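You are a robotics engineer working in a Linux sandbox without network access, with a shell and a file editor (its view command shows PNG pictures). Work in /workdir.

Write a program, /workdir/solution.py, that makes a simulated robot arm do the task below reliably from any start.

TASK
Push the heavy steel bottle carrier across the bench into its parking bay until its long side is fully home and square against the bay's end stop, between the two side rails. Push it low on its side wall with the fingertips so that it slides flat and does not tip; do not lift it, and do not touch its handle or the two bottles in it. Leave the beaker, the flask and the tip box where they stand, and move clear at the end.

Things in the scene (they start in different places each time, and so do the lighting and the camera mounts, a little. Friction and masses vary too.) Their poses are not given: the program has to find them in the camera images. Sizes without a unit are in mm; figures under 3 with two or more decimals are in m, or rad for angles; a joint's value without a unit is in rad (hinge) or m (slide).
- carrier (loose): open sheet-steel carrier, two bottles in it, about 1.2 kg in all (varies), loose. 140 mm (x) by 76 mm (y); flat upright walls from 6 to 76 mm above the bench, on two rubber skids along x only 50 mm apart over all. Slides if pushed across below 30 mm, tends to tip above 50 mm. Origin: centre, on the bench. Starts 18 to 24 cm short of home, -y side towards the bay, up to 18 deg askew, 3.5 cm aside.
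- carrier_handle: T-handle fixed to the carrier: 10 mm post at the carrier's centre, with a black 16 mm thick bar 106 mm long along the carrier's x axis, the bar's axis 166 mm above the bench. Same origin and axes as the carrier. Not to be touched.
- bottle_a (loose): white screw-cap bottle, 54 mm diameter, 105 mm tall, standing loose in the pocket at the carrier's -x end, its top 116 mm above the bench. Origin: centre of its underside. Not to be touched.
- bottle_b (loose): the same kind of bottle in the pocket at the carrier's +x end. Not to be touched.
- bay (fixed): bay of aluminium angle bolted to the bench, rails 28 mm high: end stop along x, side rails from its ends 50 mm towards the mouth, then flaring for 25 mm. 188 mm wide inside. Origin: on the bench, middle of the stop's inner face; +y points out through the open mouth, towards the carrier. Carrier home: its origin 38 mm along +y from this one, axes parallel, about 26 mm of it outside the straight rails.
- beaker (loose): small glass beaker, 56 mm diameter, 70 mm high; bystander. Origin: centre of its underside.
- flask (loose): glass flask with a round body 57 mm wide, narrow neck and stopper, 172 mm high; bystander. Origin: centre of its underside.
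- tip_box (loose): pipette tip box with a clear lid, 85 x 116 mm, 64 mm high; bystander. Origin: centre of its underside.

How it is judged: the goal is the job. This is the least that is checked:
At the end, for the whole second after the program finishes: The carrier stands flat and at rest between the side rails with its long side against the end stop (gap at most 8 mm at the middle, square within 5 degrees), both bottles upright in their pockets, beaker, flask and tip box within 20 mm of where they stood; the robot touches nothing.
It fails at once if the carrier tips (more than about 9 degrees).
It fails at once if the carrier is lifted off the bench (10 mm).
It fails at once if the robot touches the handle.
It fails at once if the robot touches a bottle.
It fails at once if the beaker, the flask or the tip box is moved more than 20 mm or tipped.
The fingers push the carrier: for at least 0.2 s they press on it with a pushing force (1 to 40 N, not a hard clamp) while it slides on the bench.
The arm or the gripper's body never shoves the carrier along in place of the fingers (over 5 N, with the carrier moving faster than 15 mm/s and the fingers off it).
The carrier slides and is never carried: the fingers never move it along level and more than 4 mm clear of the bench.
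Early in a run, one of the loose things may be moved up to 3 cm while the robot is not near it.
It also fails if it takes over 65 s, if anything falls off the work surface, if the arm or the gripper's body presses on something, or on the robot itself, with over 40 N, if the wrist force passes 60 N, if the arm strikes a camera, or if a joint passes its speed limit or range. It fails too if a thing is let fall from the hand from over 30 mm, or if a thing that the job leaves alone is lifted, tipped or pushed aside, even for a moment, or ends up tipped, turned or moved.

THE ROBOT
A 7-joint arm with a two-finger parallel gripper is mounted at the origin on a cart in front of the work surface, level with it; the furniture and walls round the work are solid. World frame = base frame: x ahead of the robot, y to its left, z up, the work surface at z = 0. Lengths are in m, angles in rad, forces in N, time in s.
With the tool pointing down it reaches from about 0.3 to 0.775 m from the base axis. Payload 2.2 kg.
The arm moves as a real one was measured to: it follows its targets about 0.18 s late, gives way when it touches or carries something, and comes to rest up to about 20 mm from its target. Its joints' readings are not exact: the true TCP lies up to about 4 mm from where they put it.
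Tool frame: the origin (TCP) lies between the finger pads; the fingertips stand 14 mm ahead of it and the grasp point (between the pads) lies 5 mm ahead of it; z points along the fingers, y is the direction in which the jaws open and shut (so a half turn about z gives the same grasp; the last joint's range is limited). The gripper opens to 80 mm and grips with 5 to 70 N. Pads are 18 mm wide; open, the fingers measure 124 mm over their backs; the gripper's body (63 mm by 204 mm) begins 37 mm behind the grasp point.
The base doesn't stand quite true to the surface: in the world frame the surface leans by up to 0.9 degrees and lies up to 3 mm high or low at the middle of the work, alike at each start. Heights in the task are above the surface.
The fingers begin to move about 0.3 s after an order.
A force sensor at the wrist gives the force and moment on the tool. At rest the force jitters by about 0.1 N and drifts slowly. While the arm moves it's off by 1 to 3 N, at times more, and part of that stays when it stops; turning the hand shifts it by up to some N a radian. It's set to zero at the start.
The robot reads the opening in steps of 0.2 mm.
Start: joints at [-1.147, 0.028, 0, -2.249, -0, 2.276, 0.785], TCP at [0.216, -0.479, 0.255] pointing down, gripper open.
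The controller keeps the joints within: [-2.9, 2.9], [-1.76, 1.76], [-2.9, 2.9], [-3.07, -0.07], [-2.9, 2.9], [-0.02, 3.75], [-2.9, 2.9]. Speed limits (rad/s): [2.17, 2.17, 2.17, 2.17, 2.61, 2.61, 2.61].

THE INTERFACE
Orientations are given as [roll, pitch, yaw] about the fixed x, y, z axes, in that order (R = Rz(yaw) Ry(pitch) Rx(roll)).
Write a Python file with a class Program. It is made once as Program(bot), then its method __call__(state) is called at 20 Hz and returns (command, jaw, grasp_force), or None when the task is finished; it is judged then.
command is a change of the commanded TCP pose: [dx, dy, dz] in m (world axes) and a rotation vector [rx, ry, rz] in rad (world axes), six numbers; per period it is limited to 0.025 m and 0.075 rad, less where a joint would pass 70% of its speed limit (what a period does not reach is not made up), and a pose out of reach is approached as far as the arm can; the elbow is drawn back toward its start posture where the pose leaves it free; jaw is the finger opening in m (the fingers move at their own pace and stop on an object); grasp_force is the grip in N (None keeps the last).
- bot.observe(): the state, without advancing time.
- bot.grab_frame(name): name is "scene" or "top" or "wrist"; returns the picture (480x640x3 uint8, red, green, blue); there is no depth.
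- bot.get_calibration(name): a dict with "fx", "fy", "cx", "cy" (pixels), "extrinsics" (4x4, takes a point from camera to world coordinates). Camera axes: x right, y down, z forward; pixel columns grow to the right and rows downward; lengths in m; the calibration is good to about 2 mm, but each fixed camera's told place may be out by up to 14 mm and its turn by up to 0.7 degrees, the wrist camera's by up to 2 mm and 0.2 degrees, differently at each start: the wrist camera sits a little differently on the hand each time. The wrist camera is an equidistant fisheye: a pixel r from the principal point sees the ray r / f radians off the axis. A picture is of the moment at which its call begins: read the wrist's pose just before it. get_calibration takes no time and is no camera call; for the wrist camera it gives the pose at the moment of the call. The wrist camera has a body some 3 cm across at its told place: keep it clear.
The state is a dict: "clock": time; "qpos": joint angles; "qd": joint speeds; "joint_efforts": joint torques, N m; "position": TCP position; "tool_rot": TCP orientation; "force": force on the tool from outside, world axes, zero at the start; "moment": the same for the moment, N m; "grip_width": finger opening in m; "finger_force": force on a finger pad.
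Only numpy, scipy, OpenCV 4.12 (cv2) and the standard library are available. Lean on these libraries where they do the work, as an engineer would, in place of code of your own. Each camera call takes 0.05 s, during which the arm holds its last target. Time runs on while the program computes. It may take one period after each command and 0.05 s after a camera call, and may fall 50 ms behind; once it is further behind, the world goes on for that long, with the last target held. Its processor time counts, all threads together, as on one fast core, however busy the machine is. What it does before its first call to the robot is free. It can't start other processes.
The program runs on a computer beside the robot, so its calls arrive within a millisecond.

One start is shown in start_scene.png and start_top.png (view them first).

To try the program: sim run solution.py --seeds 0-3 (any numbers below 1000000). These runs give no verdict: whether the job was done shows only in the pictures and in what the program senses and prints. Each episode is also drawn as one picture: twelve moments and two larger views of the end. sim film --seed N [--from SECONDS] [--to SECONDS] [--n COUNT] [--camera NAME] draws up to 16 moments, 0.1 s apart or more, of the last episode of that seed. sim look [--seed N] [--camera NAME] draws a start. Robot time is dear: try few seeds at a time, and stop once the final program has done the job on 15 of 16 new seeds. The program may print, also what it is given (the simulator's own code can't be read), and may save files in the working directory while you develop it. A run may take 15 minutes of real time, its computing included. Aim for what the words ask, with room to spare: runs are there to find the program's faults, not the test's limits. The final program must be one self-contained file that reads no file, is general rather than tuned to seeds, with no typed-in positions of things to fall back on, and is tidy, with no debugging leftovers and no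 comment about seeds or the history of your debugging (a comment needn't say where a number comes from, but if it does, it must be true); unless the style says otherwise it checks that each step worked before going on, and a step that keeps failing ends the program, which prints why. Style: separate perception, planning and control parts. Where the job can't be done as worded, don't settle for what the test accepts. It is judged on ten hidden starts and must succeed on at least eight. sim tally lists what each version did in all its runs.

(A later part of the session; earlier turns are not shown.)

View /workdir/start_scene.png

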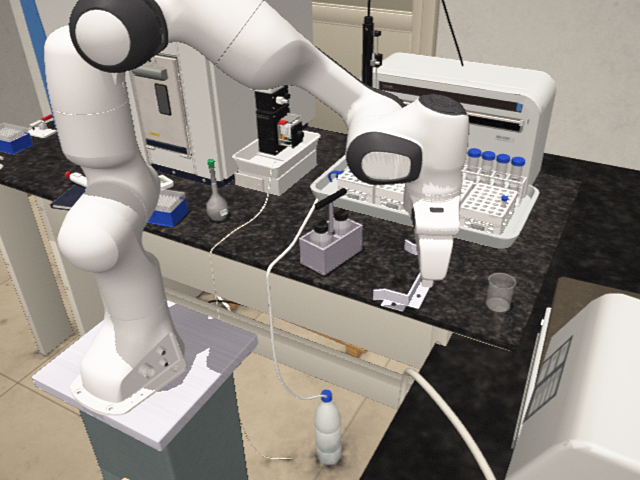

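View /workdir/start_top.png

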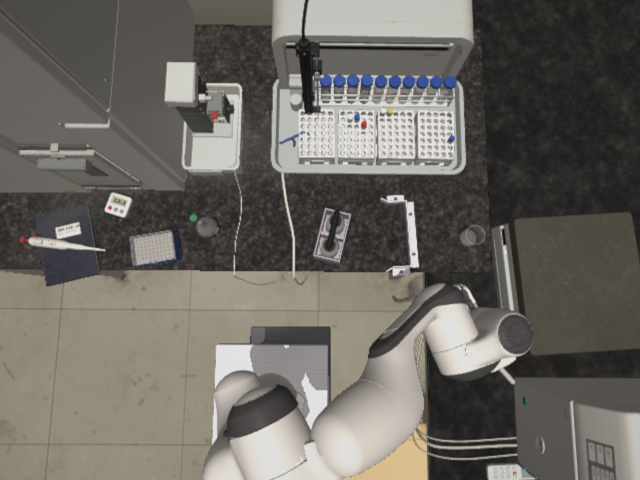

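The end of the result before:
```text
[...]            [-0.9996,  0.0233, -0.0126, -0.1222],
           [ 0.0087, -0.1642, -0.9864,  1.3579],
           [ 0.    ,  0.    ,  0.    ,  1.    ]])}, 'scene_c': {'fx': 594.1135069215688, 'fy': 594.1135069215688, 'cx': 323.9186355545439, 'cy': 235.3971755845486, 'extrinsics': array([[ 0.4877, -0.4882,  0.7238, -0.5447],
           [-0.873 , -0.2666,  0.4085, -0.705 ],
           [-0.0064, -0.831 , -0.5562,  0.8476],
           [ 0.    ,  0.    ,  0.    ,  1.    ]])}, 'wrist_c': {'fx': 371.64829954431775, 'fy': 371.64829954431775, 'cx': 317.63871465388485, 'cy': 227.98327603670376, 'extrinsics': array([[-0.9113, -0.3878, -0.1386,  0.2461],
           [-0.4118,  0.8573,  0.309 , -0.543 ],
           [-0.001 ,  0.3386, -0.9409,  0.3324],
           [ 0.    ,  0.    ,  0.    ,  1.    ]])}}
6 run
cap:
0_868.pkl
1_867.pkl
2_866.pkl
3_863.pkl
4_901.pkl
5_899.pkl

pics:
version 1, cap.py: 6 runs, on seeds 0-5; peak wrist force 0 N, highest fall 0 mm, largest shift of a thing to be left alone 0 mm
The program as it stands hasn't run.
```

```bash
cd /workdir; cat > v.py <<'E'
import pickle,glob,cv2,numpy as np
T=[];S=[]
for f in sorted(glob.glob('cap/*.pkl')):
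    d=pickle.load(open(f,'rb'))
    T.append(cv2.resize(d['top'][140:310,120:520,::-1],None,fx=2.4,fy=2.4,interpolation=cv2.INTER_CUBIC))
    S.append(cv2.resize(d['scene'][150:340,140:540,::-1],None,fx=2.4,fy=2.4,interpolation=cv2.INTER_CUBIC))
for n,L in(('T',T),('S',S)):
    cv2.imwrite(n+'.png',np.vstack([np.hstack(L[i:i+2]) for i in (0,2,4)]))
cv2.imwrite('W.png',d['wrist'][:,:,::-1])
E
python3 v.py
```

View /workdir/T.png

View /workdir/S.png

View /workdir/W.png

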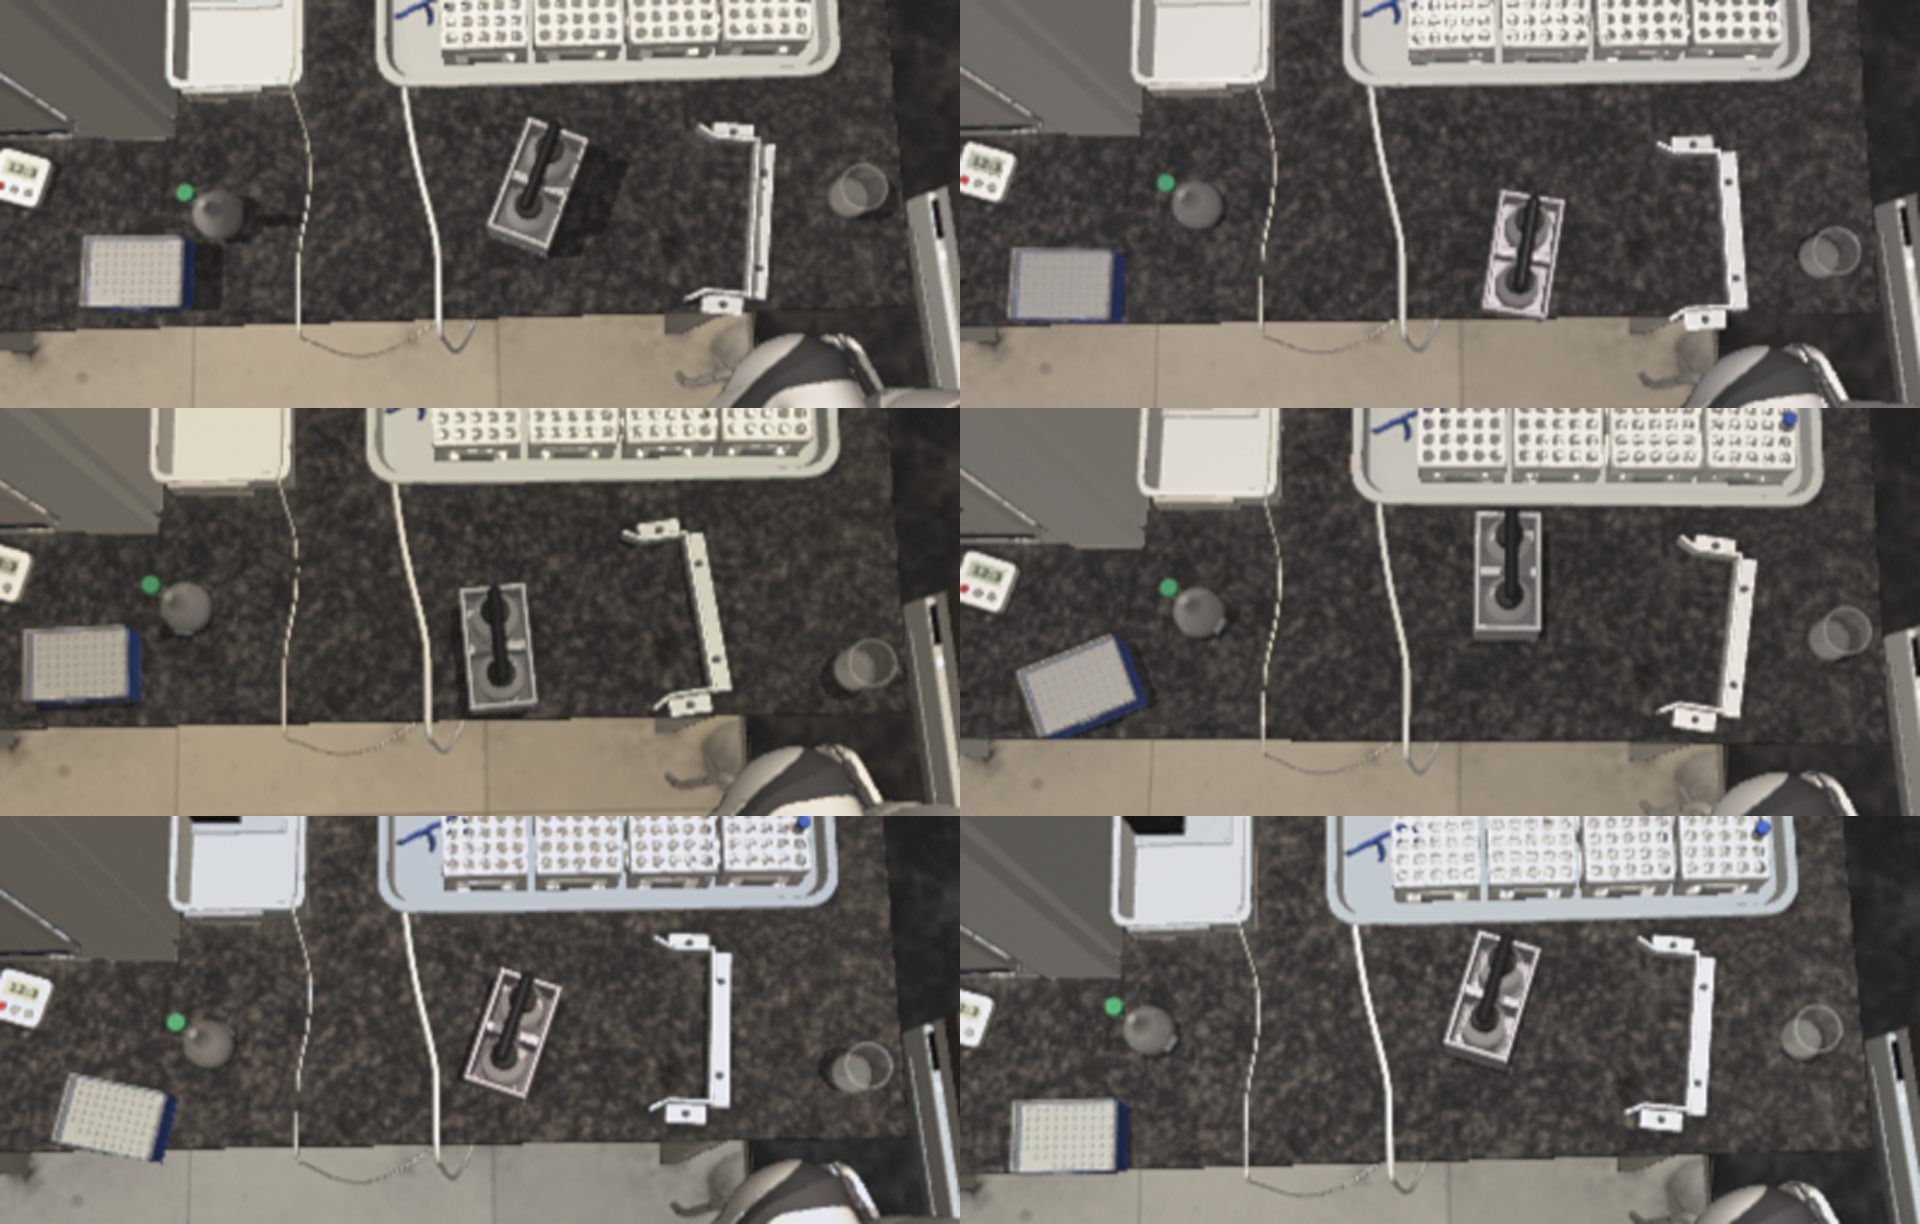

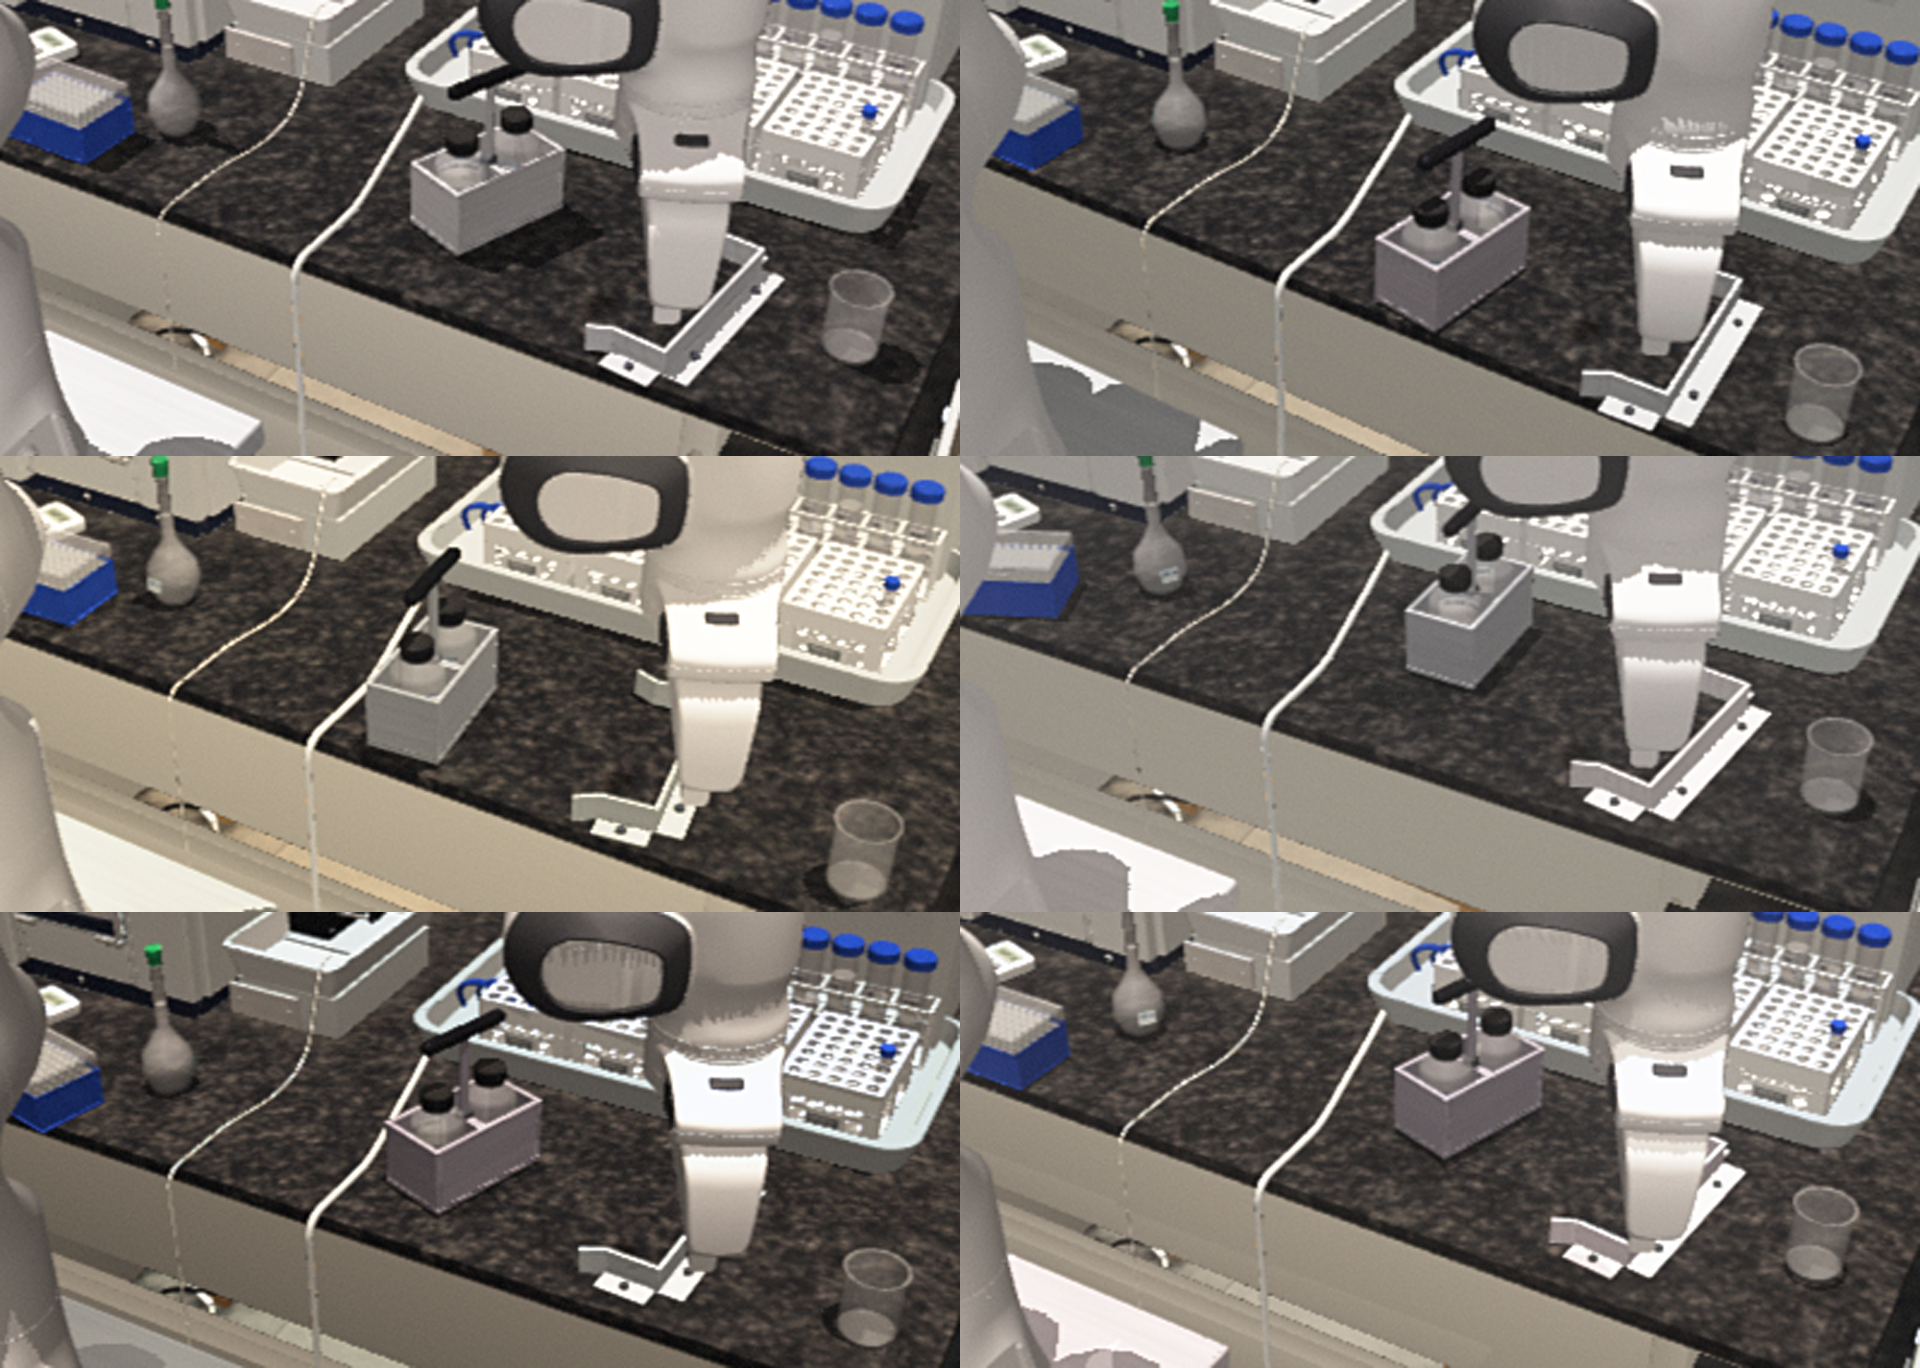

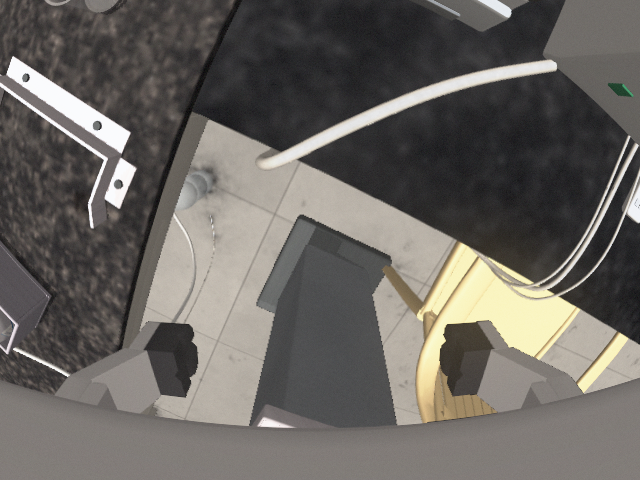

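```bash
cd /workdir; cat > v2.py <<'E'
import pickle,glob,cv2,numpy as np
from scipy.spatial.transform import Rotation as R
def proj(c,P):
    E=np.array(c['extrinsics']);p=(P-E[:3,3])@E[:3,:3]
    return np.stack([c['fx']*p[...,0]/p[...,2]+c['cx'],c['fy']*p[...,1]/p[...,2]+c['cy']],-1)
d=pickle.load(open(sorted(glob.glob('cap/*.pkl'))[2],'rb'))
ys=np.arange(.6,-.8,-.001);xs=np.arange(.95,.1,-.001)
Y,X=np.meshgrid(ys,xs)
uv=proj(d['top_c'],np.stack([X,Y,0*X],-1)).astype('f4')
im=cv2.remap(d['top'][:,:,::-1],uv[...,0],uv[...,1],cv2.INTER_CUBIC)
for y in np.arange(-.7,.6,.1):
    j=int(round((.6-y)*1000));cv2.line(im,(j,0),(j,900),(0,160,0));cv2.putText(im,'%.1f'%y,(j,15),0,.5,(0,0,255))
for x in np.arange(.2,.95,.1):
    j=int(round((.95-x)*1000));cv2.line(im,(0,j),(1400,j),(0,160,0));cv2.putText(im,'%.1f'%x,(0,j),0,.5,(0,0,255))
cv2.imwrite('O.png',im)
st=d['st'];Rt=R.from_euler('xyz',st['tool_rot']).as_matrix();E=d['wrist_c']['extrinsics']
print(Rt.T@(E[:3,3]-st['position']));print(Rt.T@E[:3,:3])
E
python3 v2.py
```

View /workdir/O.png

```text
[ 0.07227043 -0.00102058 -0.07952175]
[[ 6.29786662e-04 -9.42135522e-01 -3.35231652e-01]
 [ 9.99999332e-01  9.18349573e-04 -7.02271137e-04]
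 [ 9.69494429e-04 -3.35230986e-01  9.42135471e-01]]
```

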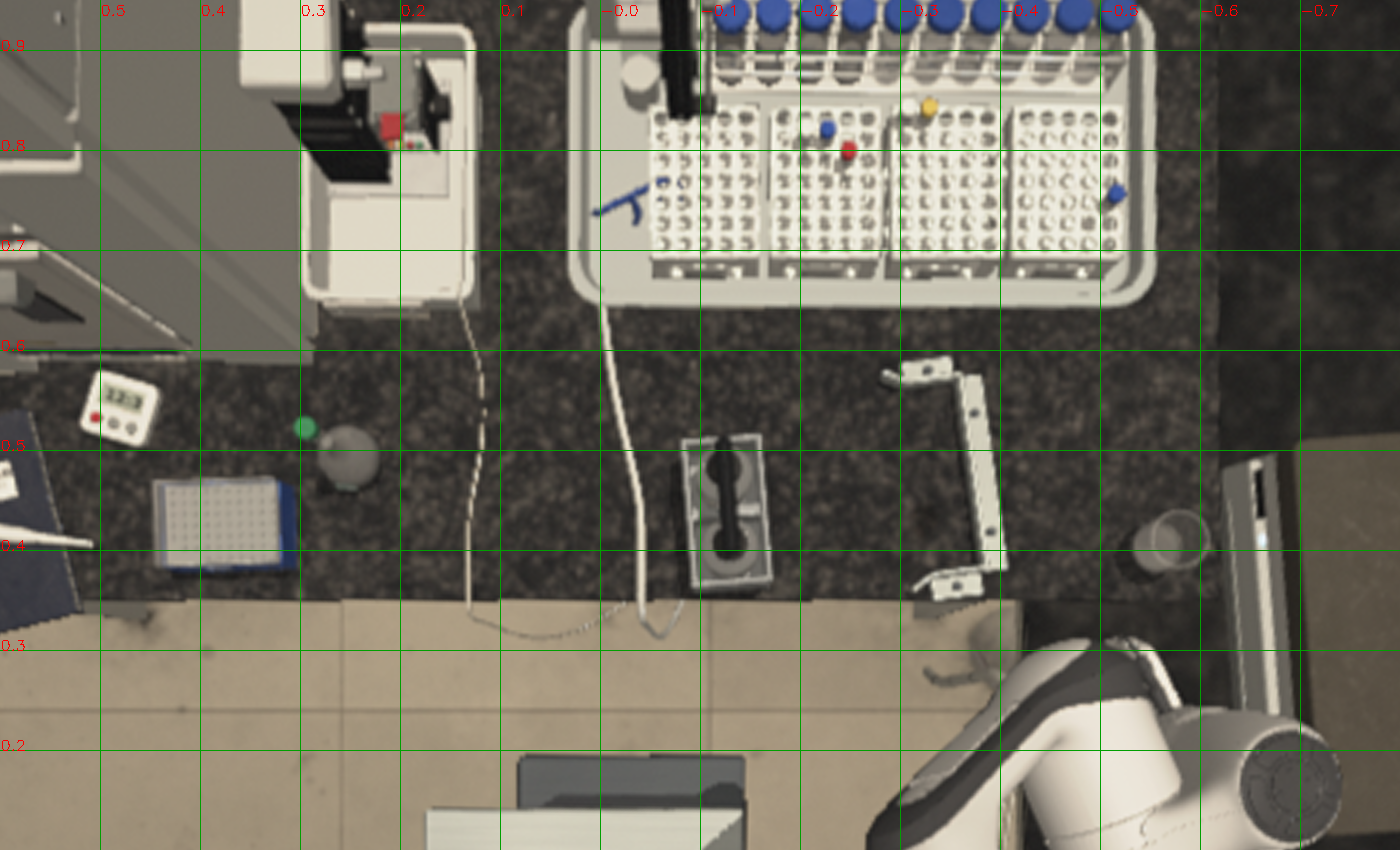

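```bash
cd /workdir; cat > ex.py <<'E'
import numpy as np, cv2, pickle, os
from scipy.spatial.transform import Rotation as R, Slerp
def ori(yaw,tilt):
    return R.from_euler('z',yaw-np.pi/2)*R.from_euler('y',-tilt)*R.from_euler('x',np.pi)
class Program:
    def __init__(s,bot):
        s.bot=bot; s.g=s.run(); s.log=[]; s.fr=[]
    def __call__(s,st):
        s.st=st
        return next(s.g,None)
    def snap(s):
        d={'st':s.bot.observe()}
        for n in ('wrist','top','scene'):
            d[n+'_c']=s.bot.get_calibration(n); d[n]=s.bot.grab_frame(n)
        s.fr.append(d)
    def move(s,p,r,T,hold=20):
        p=np.array(p);p0,r0=s.p,s.r;n=int(T*20);rv=(r*r0.inv()).as_rotvec();a0=0
        for i in range(1,n+hold+1):
            u=min(i/n,1);a=u*u*(3-2*u)
            s.log.append((s.st,p0+(p-p0)*a0,(R.from_rotvec(rv*a0)*r0).as_rotvec()))
            yield np.r_[(p-p0)*(a-a0),rv*(a-a0)],.08,None
            a0=a
        s.p,s.r=p,r
        print(round(s.st['clock'],2),np.round((s.st['position']-p)*1e3,1),np.round(np.degrees((R.from_euler('xyz',s.st['tool_rot'])*r.inv()).as_rotvec()),2),np.round(s.st['force'],1),np.round(s.st['qpos'],2))
        s.snap()
    def run(s):
        s.p=s.st['position'].copy();s.r=R.from_euler('xyz',s.st['tool_rot'])
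        s.snap()
        yield from s.move([.46,-.30,.24],ori(0,.25),2.5)
        yield from s.move([.46,-.10,.25],ori(0,.25),2)
        yield from s.move([.48,-.0,.23],ori(0,.65),2)
        yield from s.move([.48,.0,.12],ori(0,.65),2)
        yield from s.move([.48,-.02,.12],ori(0,.65),1)
        yield from s.move([.48,.0,.25],ori(0,.65),2)
        pickle.dump((s.fr,s.log),open('ex_%d.pkl'%os.getpid(),'wb'))
E
sim run ex.py --seeds 3; ls . pics
cat > v3.py <<'E'
import pickle,glob,cv2,numpy as np
fr,log=pickle.load(open(glob.glob('ex_*.pkl')[0],'rb'))
cv2.imwrite('W.png',np.vstack([np.hstack([fr[i][n][:,:,::-1] for i in (1,2,4)]) for n in ('wrist','top','scene')]))
E
python3 v3.py
```

View /workdir/W.png

```text
seed 3: ran (19.85 s)
  peaks (forces smoothed over 0.04 s; joint_speed as a share of its limit): {'wrist_N': 0.82, 'joint_speed': 0.7}
  printed:
    3.65 [-5.5  3.7 -2.6] [ 0.42 -0.25  0.89] [ 0.3 -0.9 -0.5] [-0.68  0.06  0.14 -2.3  -0.34  2.46  2.05]
    6.8 [ 6.2 -3.  -6.5] [-0.17  0.15  1.37] [ 0.2 -0.5 -0.3] [-0.34 -0.1   0.18 -2.45 -0.33  2.37  2.41]
    9.95 [ -6.1 -18.4  -0.6] [5.38 0.46 1.39] [-0.1 -0.8 -0.6] [-1.12 -0.05  1.23 -2.4  -0.65  2.21  2.88]
    13.1 [ -7.6 -18.6   6.8] [ 4.49  0.02 -0.78] [ 0.  -0.6 -0.7] [-1.82 -0.57  1.97 -2.45 -0.08  2.57  2.62]
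    15.25 [ -5.9 -15.4   7.4] [ 4.24  0.01 -0.65] [-0.  -0.6 -0.7] [-1.82 -0.6   1.95 -2.46 -0.02  2.59  2.55]
    18.4 [ -6.4 -22.1   2.9] [ 3.25 -0.2   1.11] [ 0.6 -0.7 -0.5] [-1.31 -0.43  1.41 -2.43 -0.22  2.31  2.56]
seed 3 drawn, picture: /workdir/pics/film_7_3.png
1 run
.:
O.png
S.png
T.png
W.png
cap
cap.py
ex.py
ex_1000.pkl
pics
start_scene.png
start_top.png
v.py
v2.py

pics:
film_7_3.png
```

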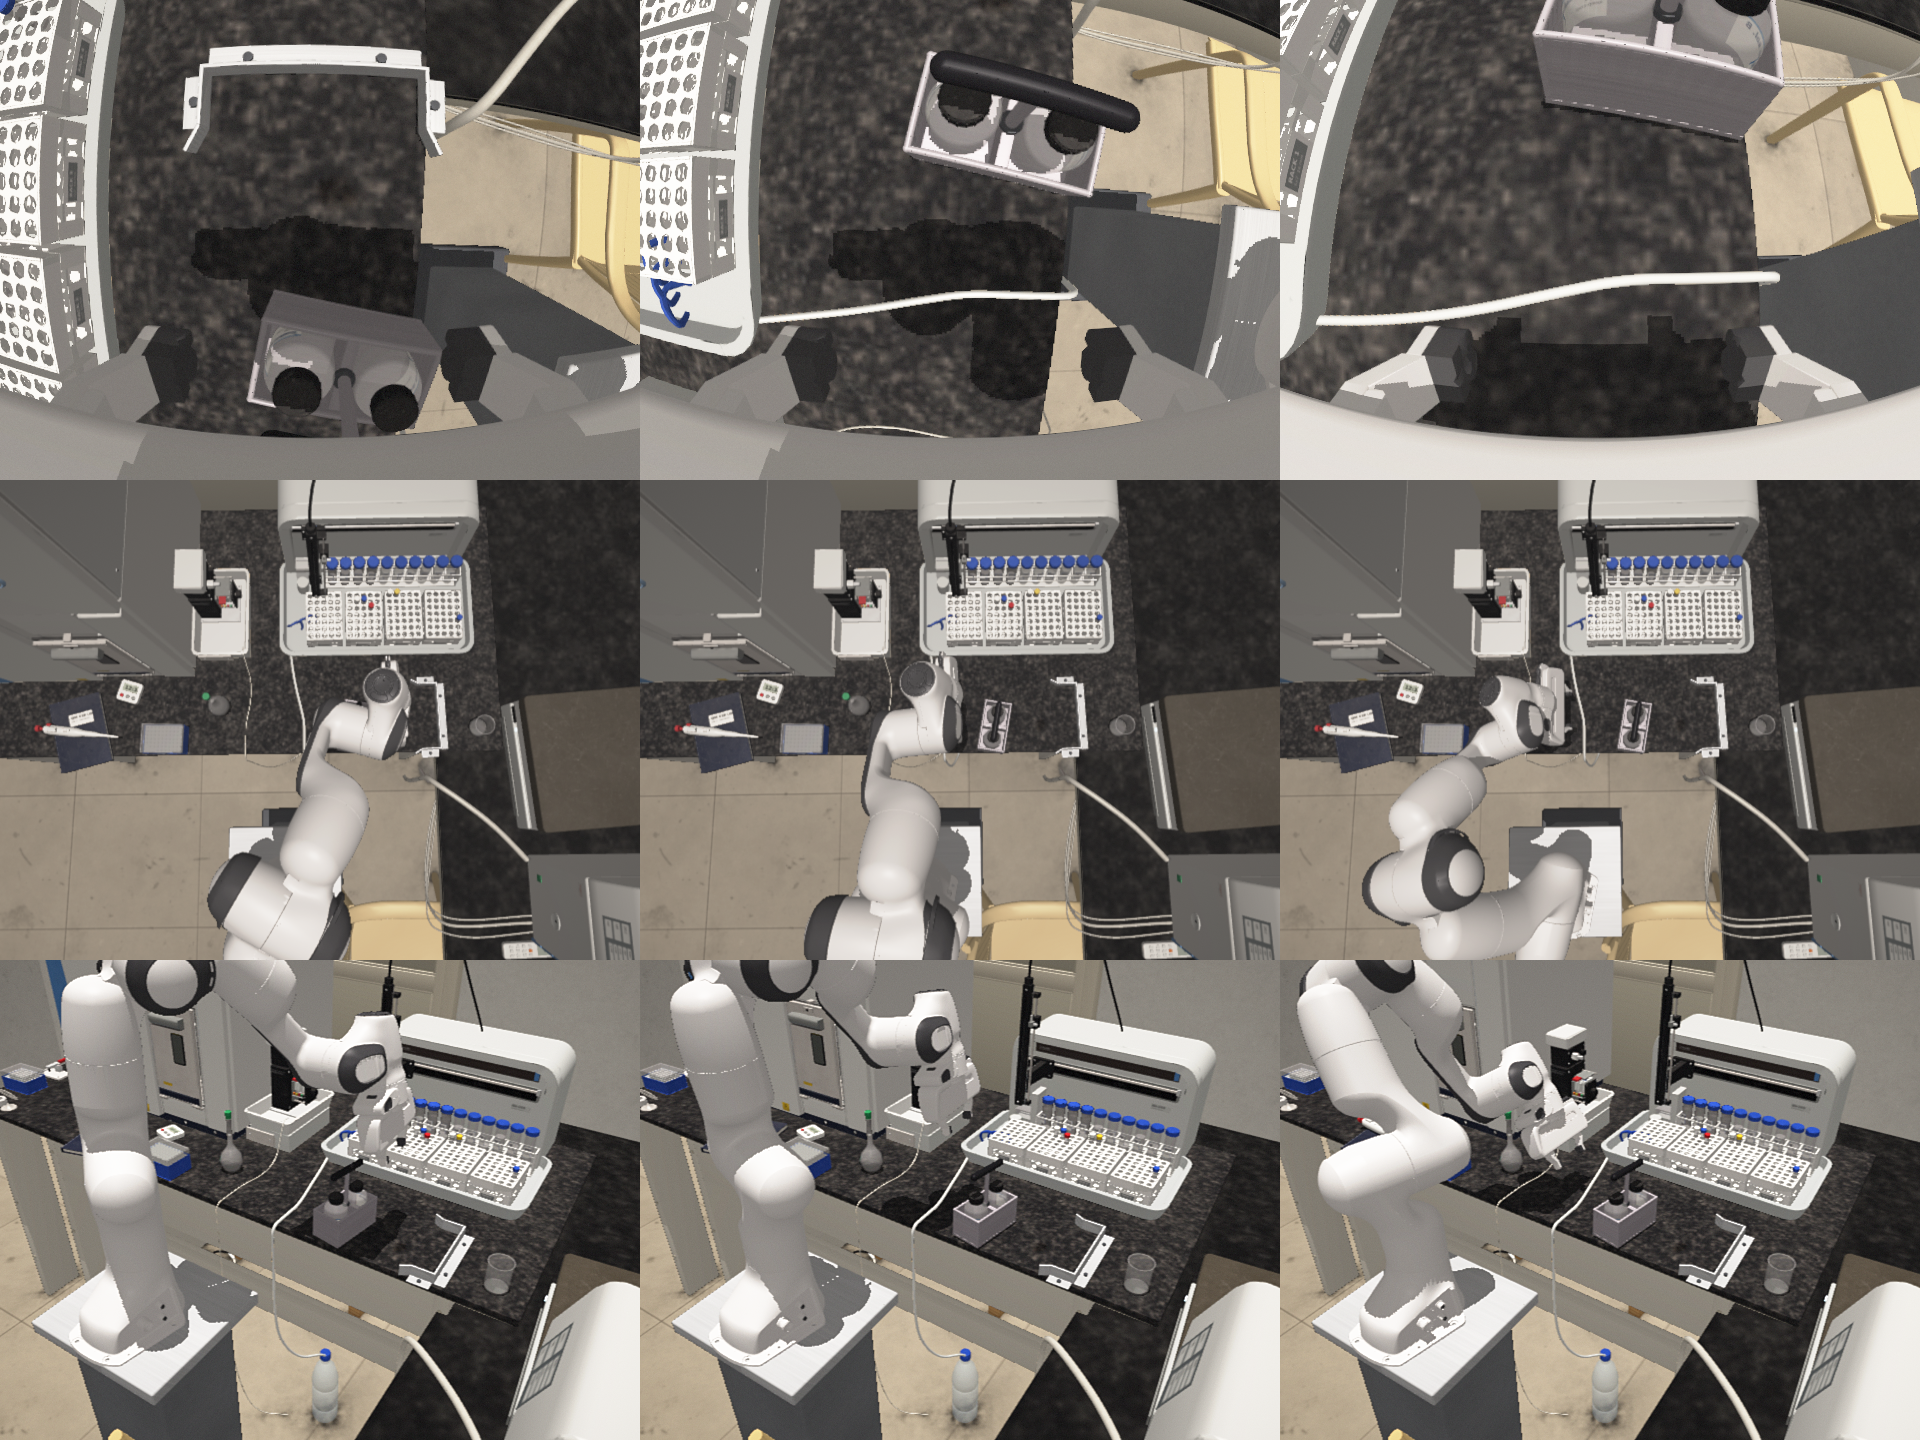

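```bash
cd /workdir; cat > v4.py <<'E'
import pickle,glob,cv2,numpy as np
from scipy.spatial.transform import Rotation as R
np.set_printoptions(precision=1,suppress=True,linewidth=150)
fr,log=pickle.load(open(glob.glob('ex_*.pkl')[0],'rb'))
def proj(c,P):
    E=np.array(c['extrinsics']);p=(P-E[:3,3])@E[:3,:3]
    r=np.hypot(p[...,0],p[...,1]);k=np.arctan2(r,p[...,2])/r
    return np.stack([c['fx']*p[...,0]*k+c['cx'],c['fy']*p[...,1]*k+c['cy']],-1)
def ortho(d,z,x0,x1,y0,y1,s):
    Y,X=np.meshgrid(np.arange(y1,y0,-s),np.arange(x1,x0,-s))
    uv=proj(d['wrist_c'],np.stack([X,Y,0*X+z],-1)).astype('f4')
    im=cv2.remap(d['wrist'][:,:,::-1],uv[...,0],uv[...,1],cv2.INTER_CUBIC)
    for y in np.arange(y0,y1,.02):
        j=int(round((y1-y)/s));cv2.line(im,(j,0),(j,2000),(0,160,0));cv2.putText(im,'%.0f'%(y*1e3),(j,15),0,.4,(0,0,255))
    for x in np.arange(x0,x1,.02):
        j=int(round((x1-x)/s));cv2.line(im,(0,j),(2000,j),(0,160,0));cv2.putText(im,'%.0f'%(x*1e3),(0,j),0,.4,(0,0,255))
    return im
cv2.imwrite('O.png',np.hstack([ortho(fr[1],z,.32,.62,-.52,-.34,.00025) for z in (.003,.028)]))
cv2.imwrite('W.png',np.hstack([cv2.resize(fr[1]['wrist'][20:180,160:470,::-1],None,fx=5,fy=5,interpolation=cv2.INTER_CUBIC)]))
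# x-z rays of brightness steps along the tray
for i in (1,2,4,5):
    d=fr[i];E=d['wrist_c']['extrinsics'];c=E[:3,3]
    xs=np.arange(.58,.8,.001);P=np.stack([xs,0*xs+min(c[1]-.03,-.1),0*xs],-1)
    uv=proj(d['wrist_c'],P).astype('f4');g=cv2.remap(d['wrist'][:,:,1],uv[None,:,0],uv[None,:,1],1)[0].astype(int)
    e=[(round(xs[k],3),g[k-1],g[k+2]) for k in range(2,len(xs)-3) if abs(g[k+1]-g[k])>12 and abs(g[k+1]-g[k])>=max(abs(g[k]-g[k-1]),abs(g[k+2]-g[k+1]))]
    print(c*1e3,[(float(a),int(b),int(c_)) for a,b,c_ in e[:9]])
for st,p,rv in log[70:130:2]:
    print(round(st['clock'],2),p*1e3,st['position']*1e3,st['force'])
E
python3 v4.py
```

View /workdir/O.png

View /workdir/W.png

```text
[ 455.9 -347.4  331.9] [(0.666, 57, 98), (0.667, 64, 103), (0.683, 123, 222), (0.699, 222, 124), (0.71, 116, 81), (0.721, 79, 116), (0.73, 162, 139), (0.739, 152, 128), (0.766, 130, 227)]
[ 468.6 -153.   338.6] [(0.667, 60, 131), (0.681, 122, 232), (0.699, 232, 142), (0.762, 130, 250), (0.768, 253, 168), (0.773, 138, 230), (0.777, 247, 150), (0.782, 147, 200), (0.785, 200, 148)]
[473.3 -36.3 232.7] [(0.678, 73, 120), (0.706, 123, 226), (0.723, 239, 153), (0.749, 146, 0)]
[475.  -52.7 233.5] [(0.677, 64, 119), (0.706, 128, 238), (0.722, 239, 158), (0.728, 159, 235), (0.738, 228, 152), (0.748, 147, 0)]
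3.65 [ 460. -300.  240.] [ 454.5 -296.3  237.4] [ 0.3 -0.9 -0.5]
3.9 [ 460.  -298.5  240.1] [ 454.5 -296.4  237.4] [ 0.2 -0.7 -0.5]
4.0 [ 460.  -294.4  240.3] [ 454.6 -296.2  237.4] [ 0.2 -0.9 -0.5]
4.1 [ 460.  -287.9  240.6] [ 455.4 -295.   237.4] [-0.2 -1.  -0.2]
4.2 [ 460.  -279.2  241. ] [ 457.5 -291.8  237.3] [ 0.6 -0.8 -0.5]
4.3 [ 460.  -268.8  241.6] [ 460.6 -286.4  237.2] [ 0.3 -1.  -0.2]
4.4 [ 460.  -256.8  242.2] [ 464.  -278.9  236.4] [ 0.2 -1.2 -0.1]
4.5 [ 460.  -243.7  242.8] [ 466.6 -269.3  234.8] [ 0.  -0.8 -0.5]
4.6 [ 460.  -229.6  243.5] [ 467.9 -258.   233.8] [ 0.3 -0.6 -0.3]
4.7 [ 460.  -214.9  244.3] [ 468.6 -245.   234.1] [ 0.5 -0.7 -0. ]
4.8 [ 460. -200.  245.] [ 468.8 -230.6  235.1] [ 0.2 -0.4 -1.5]
4.9 [ 460.  -185.   245.7] [ 468.8 -215.5  236.5] [-0.2 -0.1 -1. ]
5.0 [ 460.  -170.4  246.5] [ 468.7 -200.2  237.7] [ 0.2 -0.9 -0.8]
5.1 [ 460.  -156.3  247.2] [ 468.5 -185.1  238.8] [ 0.1 -1.4 -0.6]
5.2 [ 460.  -143.2  247.8] [ 468.2 -170.5  239.6] [-0.2 -0.7 -0.6]
5.3 [ 460.  -131.2  248.4] [ 467.9 -156.7  240.4] [ 0.6 -0.5 -0.9]
5.4 [ 460.  -120.8  249. ] [ 467.6 -144.   241.1] [ 0.4 -0.3 -0.1]
5.5 [ 460.  -112.2  249.4] [ 467.4 -132.6  241.8] [ 0.1 -0.7 -0.9]
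5.6 [ 460.  -105.6  249.7] [ 467.2 -122.6  242.3] [ 0.4 -0.3 -0.6]
5.7 [ 460.  -101.5  249.9] [ 466.9 -114.5  242.8] [0.1 0.2 0. ]
5.8 [ 460. -100.  250.] [ 466.7 -108.6  243.2] [ 0.3 -0.5 -0.6]
5.9 [ 460. -100.  250.] [ 466.5 -105.1  243.5] [-0.2 -0.2 -0.8]
6.0 [ 460. -100.  250.] [ 466.4 -103.6  243.5] [-0.1 -0.5 -0.7]
6.1 [ 460. -100.  250.] [ 466.4 -103.3  243.5] [ 0.2 -0.5 -0.7]
6.2 [ 460. -100.  250.] [ 466.3 -103.2  243.4] [ 0.3 -0.5 -0.6]
6.3 [ 460. -100.  250.] [ 466.3 -103.3  243.4] [ 0.2 -0.6 -0.4]
6.4 [ 460. -100.  250.] [ 466.2 -103.3  243.5] [ 0.3 -0.4 -0.6]
6.5 [ 460. -100.  250.] [ 466.2 -103.2  243.5] [ 0.2 -0.4 -0.5]
6.6 [ 460. -100.  250.] [ 466.2 -103.1  243.5] [ 0.2 -0.4 -0.3]
6.7 [ 460. -100.  250.] [ 466.2 -103.   243.5] [ 0.2 -0.3 -0.2]
```

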